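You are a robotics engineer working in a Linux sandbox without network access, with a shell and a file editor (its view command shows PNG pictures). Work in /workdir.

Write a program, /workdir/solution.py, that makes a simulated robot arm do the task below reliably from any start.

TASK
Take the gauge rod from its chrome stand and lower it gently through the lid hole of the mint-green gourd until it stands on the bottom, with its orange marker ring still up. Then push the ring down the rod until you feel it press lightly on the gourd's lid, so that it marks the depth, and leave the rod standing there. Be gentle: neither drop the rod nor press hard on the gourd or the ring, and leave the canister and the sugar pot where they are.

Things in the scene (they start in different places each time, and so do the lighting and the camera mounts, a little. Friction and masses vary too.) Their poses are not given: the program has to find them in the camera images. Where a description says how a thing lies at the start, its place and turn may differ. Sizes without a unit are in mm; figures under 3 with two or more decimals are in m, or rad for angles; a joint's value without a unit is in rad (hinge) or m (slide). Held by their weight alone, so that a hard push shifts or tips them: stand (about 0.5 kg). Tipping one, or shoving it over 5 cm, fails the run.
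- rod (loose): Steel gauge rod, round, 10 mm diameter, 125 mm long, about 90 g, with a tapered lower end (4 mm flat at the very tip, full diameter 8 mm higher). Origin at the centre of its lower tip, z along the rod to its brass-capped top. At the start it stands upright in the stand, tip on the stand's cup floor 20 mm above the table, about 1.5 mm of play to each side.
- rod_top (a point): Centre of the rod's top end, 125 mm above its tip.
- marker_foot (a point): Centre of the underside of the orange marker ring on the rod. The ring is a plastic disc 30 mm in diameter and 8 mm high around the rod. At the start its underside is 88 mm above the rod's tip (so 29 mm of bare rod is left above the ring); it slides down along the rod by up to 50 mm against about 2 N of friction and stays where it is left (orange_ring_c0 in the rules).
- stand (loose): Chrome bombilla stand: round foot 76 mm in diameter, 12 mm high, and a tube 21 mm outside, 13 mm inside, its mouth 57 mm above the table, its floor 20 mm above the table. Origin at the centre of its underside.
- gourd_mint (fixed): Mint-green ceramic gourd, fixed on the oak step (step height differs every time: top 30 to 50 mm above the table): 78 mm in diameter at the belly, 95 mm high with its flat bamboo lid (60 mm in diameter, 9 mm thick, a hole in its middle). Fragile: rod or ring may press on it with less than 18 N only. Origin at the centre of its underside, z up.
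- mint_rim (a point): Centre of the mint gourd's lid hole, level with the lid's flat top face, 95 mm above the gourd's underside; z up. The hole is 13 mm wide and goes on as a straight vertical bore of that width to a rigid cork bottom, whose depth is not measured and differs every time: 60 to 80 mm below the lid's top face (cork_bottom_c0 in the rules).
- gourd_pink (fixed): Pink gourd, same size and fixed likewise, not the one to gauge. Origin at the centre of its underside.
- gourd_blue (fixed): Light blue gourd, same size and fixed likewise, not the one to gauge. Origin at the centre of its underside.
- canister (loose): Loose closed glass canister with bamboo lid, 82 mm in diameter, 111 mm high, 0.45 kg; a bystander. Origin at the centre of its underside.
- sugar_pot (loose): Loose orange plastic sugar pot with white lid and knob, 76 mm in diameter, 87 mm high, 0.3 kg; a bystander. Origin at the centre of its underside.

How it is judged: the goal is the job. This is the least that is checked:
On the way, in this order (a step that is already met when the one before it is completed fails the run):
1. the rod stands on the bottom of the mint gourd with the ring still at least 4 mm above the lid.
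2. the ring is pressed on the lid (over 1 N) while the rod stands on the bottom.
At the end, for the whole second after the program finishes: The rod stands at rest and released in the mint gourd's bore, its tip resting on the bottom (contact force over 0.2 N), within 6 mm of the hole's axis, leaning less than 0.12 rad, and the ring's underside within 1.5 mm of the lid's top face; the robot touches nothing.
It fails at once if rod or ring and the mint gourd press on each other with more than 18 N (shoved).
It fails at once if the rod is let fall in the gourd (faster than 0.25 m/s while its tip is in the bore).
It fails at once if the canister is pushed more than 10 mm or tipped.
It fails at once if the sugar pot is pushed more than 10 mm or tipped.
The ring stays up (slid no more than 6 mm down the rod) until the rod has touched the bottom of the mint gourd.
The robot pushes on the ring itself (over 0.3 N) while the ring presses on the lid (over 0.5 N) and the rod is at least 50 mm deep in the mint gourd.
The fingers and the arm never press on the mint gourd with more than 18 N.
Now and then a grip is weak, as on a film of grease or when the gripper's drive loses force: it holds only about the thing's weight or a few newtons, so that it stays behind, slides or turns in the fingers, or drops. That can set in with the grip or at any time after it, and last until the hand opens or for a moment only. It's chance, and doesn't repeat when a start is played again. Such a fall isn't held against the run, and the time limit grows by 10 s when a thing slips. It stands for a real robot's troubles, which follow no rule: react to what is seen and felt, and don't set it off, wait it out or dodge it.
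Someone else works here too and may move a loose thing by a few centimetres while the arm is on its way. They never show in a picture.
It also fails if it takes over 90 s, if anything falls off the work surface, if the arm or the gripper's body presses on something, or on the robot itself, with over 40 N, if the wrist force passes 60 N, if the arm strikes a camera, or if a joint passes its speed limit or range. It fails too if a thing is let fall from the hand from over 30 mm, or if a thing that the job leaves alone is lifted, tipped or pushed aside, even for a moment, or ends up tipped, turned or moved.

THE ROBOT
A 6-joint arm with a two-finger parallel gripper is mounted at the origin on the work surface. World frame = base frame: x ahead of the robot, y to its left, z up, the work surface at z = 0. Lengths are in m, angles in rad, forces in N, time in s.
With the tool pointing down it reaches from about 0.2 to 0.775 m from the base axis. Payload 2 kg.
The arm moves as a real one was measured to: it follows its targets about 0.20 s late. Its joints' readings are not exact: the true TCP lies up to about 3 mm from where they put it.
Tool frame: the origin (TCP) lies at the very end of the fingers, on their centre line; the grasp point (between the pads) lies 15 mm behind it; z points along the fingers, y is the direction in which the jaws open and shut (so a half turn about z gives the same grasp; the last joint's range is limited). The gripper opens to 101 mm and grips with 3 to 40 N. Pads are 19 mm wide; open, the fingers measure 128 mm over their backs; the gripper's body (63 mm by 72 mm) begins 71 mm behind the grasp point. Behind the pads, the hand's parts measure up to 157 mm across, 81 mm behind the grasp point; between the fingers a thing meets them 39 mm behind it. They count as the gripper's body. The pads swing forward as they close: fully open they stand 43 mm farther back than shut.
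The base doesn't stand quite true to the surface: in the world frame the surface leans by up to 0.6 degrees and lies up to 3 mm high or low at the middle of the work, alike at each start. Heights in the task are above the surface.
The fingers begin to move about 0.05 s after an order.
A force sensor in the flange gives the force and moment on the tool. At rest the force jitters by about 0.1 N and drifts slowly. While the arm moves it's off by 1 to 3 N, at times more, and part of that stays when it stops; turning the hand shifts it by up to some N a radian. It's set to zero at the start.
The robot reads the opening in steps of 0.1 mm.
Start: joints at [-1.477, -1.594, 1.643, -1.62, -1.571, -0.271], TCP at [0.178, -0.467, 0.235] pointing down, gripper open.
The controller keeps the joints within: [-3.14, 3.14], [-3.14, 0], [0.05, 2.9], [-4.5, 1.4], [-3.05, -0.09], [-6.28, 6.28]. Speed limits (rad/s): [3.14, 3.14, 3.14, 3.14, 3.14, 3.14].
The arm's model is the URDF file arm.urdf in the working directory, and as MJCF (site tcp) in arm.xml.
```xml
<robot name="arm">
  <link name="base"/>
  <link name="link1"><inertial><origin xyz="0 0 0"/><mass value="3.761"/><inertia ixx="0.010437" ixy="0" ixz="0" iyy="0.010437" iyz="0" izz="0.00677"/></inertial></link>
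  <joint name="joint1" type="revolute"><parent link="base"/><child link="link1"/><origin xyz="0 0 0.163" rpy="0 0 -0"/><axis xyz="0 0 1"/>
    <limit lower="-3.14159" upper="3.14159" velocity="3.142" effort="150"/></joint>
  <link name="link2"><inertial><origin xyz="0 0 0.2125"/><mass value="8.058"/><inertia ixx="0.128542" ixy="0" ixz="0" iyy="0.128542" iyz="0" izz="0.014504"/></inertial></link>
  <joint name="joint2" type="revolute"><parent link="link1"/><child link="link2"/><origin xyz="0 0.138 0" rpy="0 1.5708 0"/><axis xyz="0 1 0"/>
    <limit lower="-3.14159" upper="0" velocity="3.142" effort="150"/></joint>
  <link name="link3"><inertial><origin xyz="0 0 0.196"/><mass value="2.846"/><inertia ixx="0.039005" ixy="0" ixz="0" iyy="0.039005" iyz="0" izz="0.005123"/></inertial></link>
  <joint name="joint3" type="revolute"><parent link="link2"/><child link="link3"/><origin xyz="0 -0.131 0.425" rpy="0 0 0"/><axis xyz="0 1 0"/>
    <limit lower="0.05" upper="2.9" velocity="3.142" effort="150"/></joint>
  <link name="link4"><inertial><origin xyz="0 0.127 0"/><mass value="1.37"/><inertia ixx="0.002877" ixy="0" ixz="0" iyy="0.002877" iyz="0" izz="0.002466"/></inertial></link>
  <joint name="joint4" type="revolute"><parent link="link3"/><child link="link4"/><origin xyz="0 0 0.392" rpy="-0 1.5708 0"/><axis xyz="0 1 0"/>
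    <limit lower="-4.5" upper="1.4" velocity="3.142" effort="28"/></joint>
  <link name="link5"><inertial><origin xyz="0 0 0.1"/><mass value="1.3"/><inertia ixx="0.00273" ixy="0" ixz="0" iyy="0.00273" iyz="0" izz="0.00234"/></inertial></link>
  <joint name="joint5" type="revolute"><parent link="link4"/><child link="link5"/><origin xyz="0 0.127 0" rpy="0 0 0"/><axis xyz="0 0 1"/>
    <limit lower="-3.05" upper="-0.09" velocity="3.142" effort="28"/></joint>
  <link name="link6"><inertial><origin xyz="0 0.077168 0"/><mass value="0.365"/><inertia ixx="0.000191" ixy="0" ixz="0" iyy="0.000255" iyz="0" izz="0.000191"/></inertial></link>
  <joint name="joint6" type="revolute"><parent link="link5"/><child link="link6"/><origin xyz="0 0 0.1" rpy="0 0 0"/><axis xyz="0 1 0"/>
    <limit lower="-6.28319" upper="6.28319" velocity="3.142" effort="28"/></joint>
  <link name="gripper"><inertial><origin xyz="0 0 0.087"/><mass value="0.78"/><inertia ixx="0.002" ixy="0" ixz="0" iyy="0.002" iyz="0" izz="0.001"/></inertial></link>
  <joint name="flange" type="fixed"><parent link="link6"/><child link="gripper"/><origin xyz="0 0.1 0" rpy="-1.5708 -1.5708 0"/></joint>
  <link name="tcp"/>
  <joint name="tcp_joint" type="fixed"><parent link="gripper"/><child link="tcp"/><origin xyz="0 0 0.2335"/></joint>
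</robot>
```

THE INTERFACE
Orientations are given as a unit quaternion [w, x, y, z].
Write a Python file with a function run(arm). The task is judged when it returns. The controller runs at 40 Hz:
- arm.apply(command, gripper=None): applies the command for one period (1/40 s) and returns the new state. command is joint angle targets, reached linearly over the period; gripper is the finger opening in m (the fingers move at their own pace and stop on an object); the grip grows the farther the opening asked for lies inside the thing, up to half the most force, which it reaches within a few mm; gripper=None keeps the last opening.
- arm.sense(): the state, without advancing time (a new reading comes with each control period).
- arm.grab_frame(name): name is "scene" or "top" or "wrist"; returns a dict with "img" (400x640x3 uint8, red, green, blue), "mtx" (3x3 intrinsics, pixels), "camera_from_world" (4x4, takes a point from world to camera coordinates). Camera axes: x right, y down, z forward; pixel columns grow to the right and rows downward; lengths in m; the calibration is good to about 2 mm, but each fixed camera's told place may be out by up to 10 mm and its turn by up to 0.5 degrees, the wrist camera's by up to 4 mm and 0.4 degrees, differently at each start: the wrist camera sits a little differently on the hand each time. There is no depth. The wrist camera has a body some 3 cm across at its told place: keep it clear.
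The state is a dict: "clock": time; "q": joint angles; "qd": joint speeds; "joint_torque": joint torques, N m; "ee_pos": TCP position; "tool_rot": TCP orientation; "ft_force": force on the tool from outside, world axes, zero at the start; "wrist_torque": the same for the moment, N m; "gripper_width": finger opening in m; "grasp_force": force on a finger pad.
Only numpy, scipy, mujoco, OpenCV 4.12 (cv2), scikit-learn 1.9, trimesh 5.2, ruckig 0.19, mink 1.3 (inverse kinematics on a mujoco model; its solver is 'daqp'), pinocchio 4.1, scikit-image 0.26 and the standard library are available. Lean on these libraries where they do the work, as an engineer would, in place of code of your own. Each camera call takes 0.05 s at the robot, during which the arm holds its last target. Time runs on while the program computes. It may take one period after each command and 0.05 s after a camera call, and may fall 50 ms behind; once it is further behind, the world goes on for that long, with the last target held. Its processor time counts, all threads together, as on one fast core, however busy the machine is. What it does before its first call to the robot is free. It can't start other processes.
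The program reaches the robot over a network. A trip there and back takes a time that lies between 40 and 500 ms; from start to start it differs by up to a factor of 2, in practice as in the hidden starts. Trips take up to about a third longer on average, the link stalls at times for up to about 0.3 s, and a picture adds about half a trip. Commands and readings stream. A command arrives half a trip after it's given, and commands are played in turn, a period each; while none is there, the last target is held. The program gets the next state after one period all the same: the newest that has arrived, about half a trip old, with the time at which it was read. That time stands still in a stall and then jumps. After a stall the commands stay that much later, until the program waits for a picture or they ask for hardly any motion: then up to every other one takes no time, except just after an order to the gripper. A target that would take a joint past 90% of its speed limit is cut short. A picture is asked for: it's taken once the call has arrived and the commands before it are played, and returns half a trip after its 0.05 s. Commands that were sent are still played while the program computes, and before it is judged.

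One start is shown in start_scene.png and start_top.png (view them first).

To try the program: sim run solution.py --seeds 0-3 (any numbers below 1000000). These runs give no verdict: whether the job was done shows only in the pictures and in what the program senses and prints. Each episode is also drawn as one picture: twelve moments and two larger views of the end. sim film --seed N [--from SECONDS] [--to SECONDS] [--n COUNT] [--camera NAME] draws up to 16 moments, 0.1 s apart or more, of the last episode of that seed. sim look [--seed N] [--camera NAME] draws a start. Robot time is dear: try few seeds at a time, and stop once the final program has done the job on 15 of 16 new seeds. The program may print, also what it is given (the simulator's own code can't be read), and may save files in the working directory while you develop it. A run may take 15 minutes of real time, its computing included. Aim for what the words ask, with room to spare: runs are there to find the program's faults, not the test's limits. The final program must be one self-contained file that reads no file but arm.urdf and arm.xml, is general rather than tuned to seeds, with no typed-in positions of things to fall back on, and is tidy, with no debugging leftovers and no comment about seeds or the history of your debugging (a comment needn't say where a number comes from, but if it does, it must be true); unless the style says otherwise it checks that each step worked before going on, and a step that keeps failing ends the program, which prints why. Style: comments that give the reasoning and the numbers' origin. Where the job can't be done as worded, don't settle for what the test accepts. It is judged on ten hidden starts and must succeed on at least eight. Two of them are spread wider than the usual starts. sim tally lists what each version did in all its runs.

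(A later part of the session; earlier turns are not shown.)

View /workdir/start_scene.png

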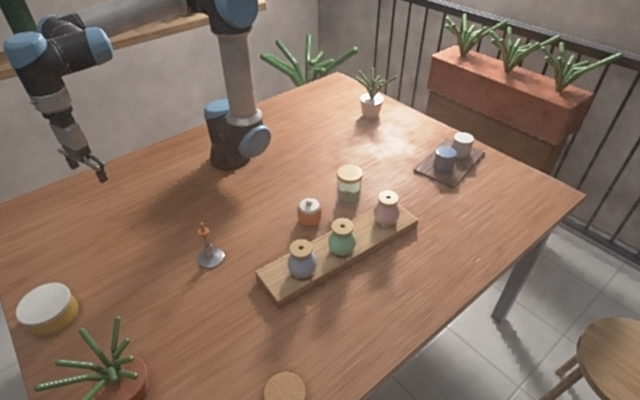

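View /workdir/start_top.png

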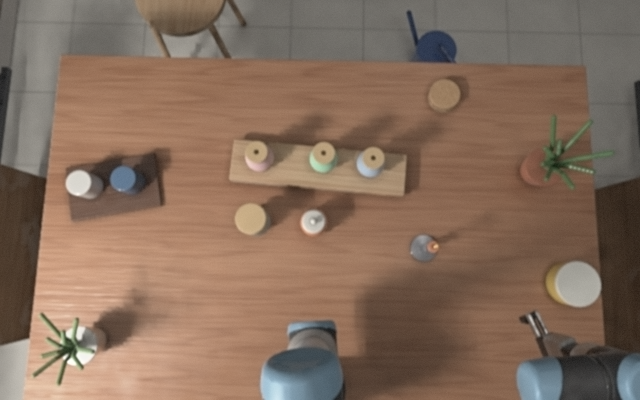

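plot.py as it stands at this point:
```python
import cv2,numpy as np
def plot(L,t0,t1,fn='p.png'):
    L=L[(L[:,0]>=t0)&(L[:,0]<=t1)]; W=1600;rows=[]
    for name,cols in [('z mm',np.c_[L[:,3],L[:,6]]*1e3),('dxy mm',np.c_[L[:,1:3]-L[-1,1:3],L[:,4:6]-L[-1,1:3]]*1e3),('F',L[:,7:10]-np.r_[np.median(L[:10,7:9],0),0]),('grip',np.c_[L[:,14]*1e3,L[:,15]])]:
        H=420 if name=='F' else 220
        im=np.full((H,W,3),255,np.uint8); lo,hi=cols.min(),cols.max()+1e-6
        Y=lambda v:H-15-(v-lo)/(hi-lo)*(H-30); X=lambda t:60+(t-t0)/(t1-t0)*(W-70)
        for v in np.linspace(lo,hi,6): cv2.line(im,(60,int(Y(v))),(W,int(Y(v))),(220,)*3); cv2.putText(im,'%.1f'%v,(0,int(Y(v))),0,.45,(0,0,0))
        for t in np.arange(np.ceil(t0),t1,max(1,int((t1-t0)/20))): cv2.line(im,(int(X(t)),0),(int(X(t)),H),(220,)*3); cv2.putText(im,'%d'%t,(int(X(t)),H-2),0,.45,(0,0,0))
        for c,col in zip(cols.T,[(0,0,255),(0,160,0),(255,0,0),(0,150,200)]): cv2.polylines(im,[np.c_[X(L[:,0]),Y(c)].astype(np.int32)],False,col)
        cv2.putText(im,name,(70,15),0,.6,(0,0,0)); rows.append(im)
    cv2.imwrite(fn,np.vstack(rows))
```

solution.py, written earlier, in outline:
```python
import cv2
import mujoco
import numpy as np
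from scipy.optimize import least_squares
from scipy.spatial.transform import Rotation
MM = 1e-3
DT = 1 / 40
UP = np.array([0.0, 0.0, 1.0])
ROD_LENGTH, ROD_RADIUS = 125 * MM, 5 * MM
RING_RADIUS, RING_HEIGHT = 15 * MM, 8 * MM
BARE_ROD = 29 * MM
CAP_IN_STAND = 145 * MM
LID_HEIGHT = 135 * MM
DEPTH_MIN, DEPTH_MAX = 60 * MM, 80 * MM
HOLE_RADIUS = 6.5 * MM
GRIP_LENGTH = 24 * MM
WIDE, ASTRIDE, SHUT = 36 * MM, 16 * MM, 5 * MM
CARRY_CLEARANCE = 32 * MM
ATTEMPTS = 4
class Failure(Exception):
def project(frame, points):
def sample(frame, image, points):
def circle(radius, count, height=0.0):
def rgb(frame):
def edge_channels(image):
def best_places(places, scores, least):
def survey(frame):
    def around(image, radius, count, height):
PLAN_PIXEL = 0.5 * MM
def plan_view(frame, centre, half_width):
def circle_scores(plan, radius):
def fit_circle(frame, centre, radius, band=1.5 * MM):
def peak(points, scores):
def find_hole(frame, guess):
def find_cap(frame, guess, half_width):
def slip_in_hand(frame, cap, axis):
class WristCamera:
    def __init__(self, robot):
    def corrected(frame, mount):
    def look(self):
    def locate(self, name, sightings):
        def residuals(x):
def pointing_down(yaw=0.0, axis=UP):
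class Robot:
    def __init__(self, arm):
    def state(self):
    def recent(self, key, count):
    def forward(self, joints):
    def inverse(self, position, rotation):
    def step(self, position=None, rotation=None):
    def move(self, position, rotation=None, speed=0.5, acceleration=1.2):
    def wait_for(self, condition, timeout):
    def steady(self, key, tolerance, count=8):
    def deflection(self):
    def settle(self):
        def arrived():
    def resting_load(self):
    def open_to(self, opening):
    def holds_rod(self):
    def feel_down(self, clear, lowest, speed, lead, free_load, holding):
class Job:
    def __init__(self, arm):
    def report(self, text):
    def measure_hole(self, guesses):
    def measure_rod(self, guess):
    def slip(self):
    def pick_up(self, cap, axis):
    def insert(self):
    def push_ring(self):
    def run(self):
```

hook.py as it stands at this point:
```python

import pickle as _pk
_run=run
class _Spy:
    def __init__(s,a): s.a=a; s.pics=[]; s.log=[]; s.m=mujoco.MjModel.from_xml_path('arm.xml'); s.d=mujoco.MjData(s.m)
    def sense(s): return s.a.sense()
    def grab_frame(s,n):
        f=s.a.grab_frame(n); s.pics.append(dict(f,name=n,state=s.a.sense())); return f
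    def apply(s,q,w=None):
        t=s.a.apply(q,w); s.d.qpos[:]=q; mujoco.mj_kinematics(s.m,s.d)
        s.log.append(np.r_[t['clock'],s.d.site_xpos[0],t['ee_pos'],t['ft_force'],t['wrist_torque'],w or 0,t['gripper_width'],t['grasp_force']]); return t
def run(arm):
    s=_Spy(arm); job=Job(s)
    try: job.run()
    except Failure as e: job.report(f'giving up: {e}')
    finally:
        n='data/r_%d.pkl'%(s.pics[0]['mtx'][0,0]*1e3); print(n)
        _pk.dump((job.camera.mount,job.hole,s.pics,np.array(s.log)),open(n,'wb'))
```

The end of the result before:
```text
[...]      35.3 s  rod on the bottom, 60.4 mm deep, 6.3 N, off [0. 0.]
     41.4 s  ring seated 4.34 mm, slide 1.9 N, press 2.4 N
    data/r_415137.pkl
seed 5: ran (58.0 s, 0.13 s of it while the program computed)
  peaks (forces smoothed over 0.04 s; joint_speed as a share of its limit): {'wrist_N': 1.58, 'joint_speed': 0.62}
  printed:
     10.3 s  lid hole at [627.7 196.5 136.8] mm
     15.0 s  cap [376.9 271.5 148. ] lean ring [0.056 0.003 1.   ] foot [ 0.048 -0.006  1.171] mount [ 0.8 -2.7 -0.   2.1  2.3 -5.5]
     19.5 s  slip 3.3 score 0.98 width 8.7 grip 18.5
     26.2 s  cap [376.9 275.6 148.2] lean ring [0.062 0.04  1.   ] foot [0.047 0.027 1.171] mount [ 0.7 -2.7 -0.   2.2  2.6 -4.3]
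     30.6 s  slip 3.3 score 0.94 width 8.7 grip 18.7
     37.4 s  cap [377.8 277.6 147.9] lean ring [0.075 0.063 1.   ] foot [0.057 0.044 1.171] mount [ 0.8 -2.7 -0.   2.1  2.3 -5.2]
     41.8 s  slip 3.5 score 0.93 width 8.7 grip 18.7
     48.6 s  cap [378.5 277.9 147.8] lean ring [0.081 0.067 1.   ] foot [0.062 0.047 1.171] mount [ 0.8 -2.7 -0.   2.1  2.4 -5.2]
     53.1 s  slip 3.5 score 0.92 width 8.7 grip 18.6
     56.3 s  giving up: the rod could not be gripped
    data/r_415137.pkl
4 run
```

```bash
cd /workdir; sed -i "s|s.pics\[0\]\['mtx'\]\[0,0\]\*1e3|abs(s.pics[1]['camera_from_world'][:3,3].sum())*1e5|" hook.py; cat > show.py <<'E'
import pickle,cv2,numpy as np,sys
from plot import *
m,H,P,L=pickle.load(open(sys.argv[1],'rb'))
a,b=int(sys.argv[2]),int(sys.argv[3])
I=[cv2.putText(f['img'][70:330,190:410].copy(),'%d %.1f'%(i+a,f['state']['clock']),(2,12),0,.4,(255,255,255)) for i,f in enumerate(P[a:b])]
while len(I)%4: I.append(I[0]*0)
cv2.imwrite('m.png',cv2.resize(np.vstack([np.hstack(I[i:i+4]) for i in range(0,len(I),4)])[:,:,::-1],None,fx=2.2,fy=2.2,interpolation=cv2.INTER_CUBIC))
if len(sys.argv)>4: plot(L,float(sys.argv[4]),float(sys.argv[5]))
E
python show.py data/r_415137.pkl 5 13 15 32
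```

View /workdir/m.png

View /workdir/p.png

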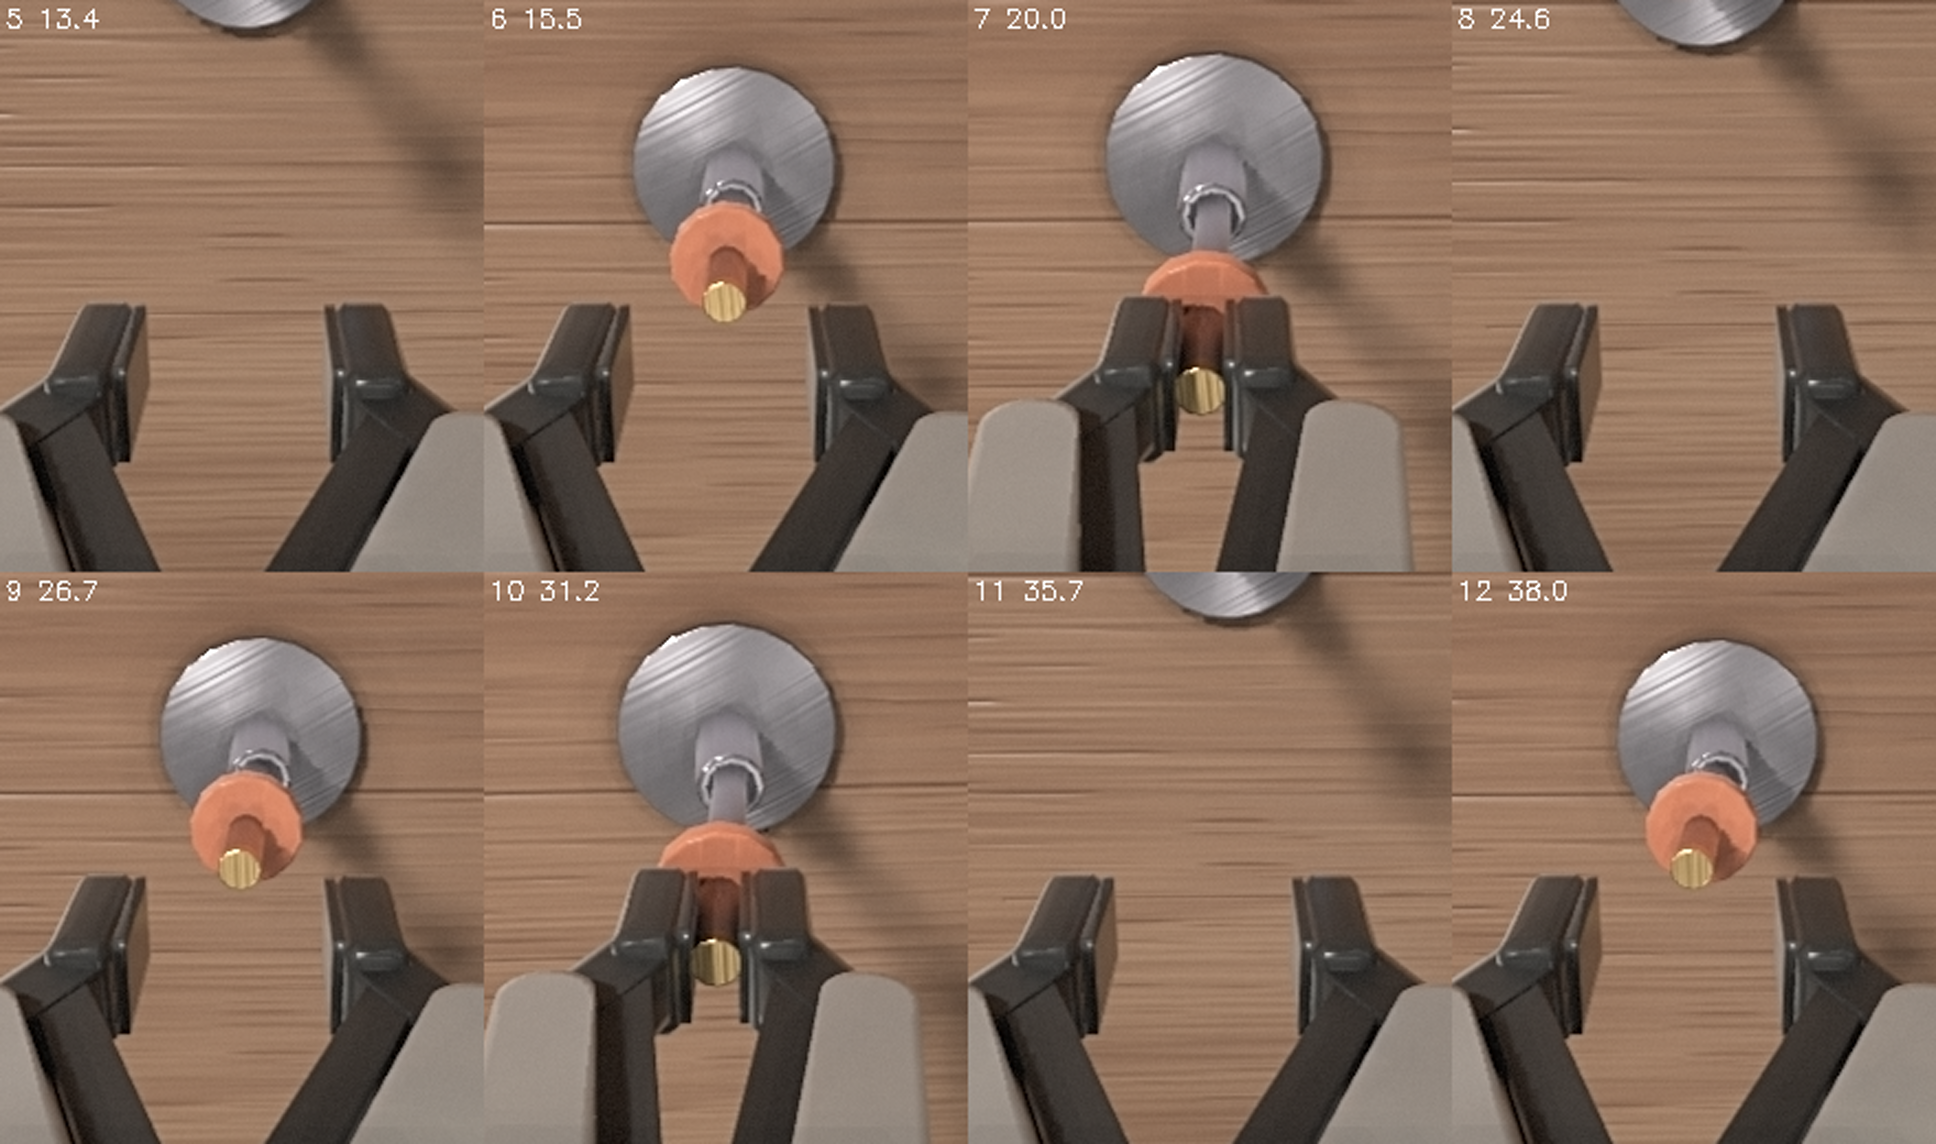

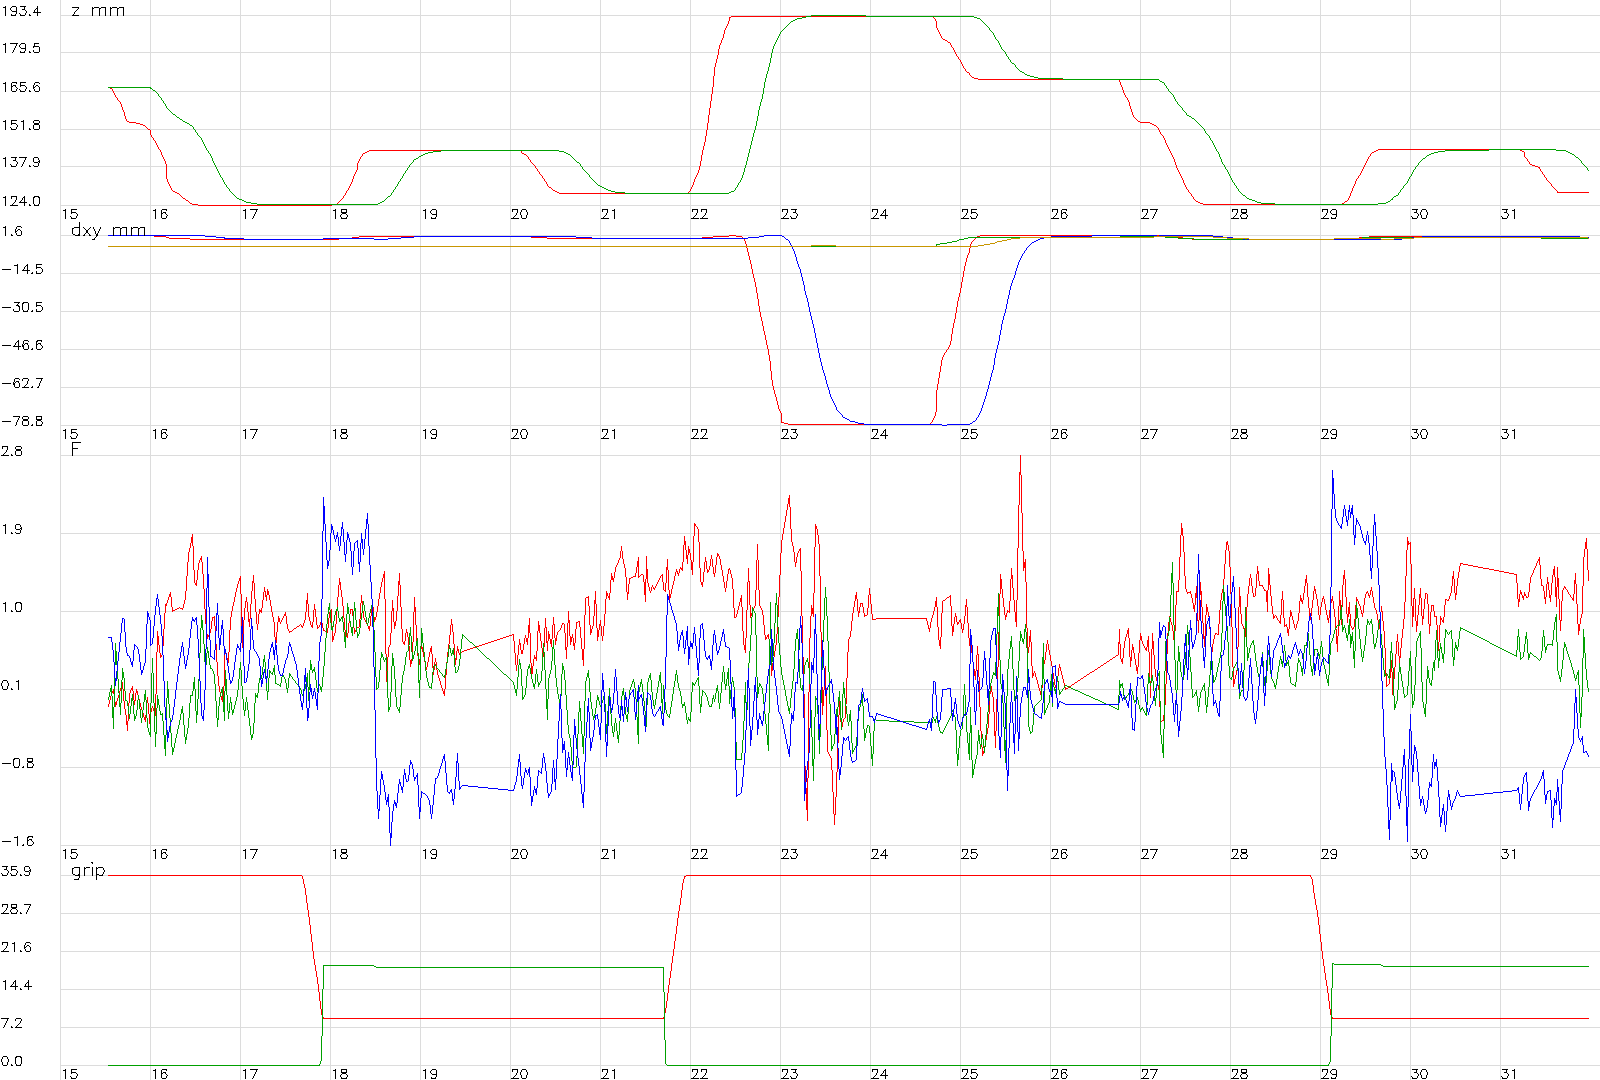

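```bash
cd /workdir; cat > t2.py <<'E'
from solution import *
import pickle
np.set_printoptions(precision=2,suppress=True)
m,H,P,L=pickle.load(open('data/r_415137.pkl','rb'))
for i in (7,10):
  f=WristCamera.corrected(dict(P[i],told_pose=P[i]['camera_from_world']),m); s=f['state']
  R=Rotation.from_quat(s['tool_rot'],scalar_first=True).as_matrix(); ax=-R[:,2]; cap=s['ee_pos']+.024*ax
  print(ax,(fit_circle(f,cap,.005,.003)-cap)*1e3, slip_in_hand(f,cap,ax))
  T=np.eye(4);T[:3,:3]=R;T[:3,3]=s['ee_pos'];print((np.linalg.inv(T)@np.linalg.inv(P[i]['camera_from_world']))[:3,3]*1e3)
  im=cv2.resize(f['img'],None,fx=6,fy=6,interpolation=cv2.INTER_CUBIC)
  for c,r in((cap,.005),(cap-.037*ax,.015),(cap-.029*ax,.015)):
    for p in project(f,c+circle(r,40)@R.T): cv2.circle(im,tuple(((p+.5)*6).astype(int)),2,(0,255,0),-1)
cv2.imwrite('m.png',im[800:1700,1400:2200,::-1])
E
python t2.py
```

View /workdir/m.png

```text
[0.06 0.   1.  ] [0.16 0.22 0.  ] (np.float64(0.0032500000000000072), np.float32(0.9792935))
[  85.23    8.5  -174.19]
[0.06 0.04 1.  ] [0.26 0.27 0.  ] (np.float64(0.0032500000000000072), np.float32(0.9351239))
[  85.22    8.5  -174.2 ]
```

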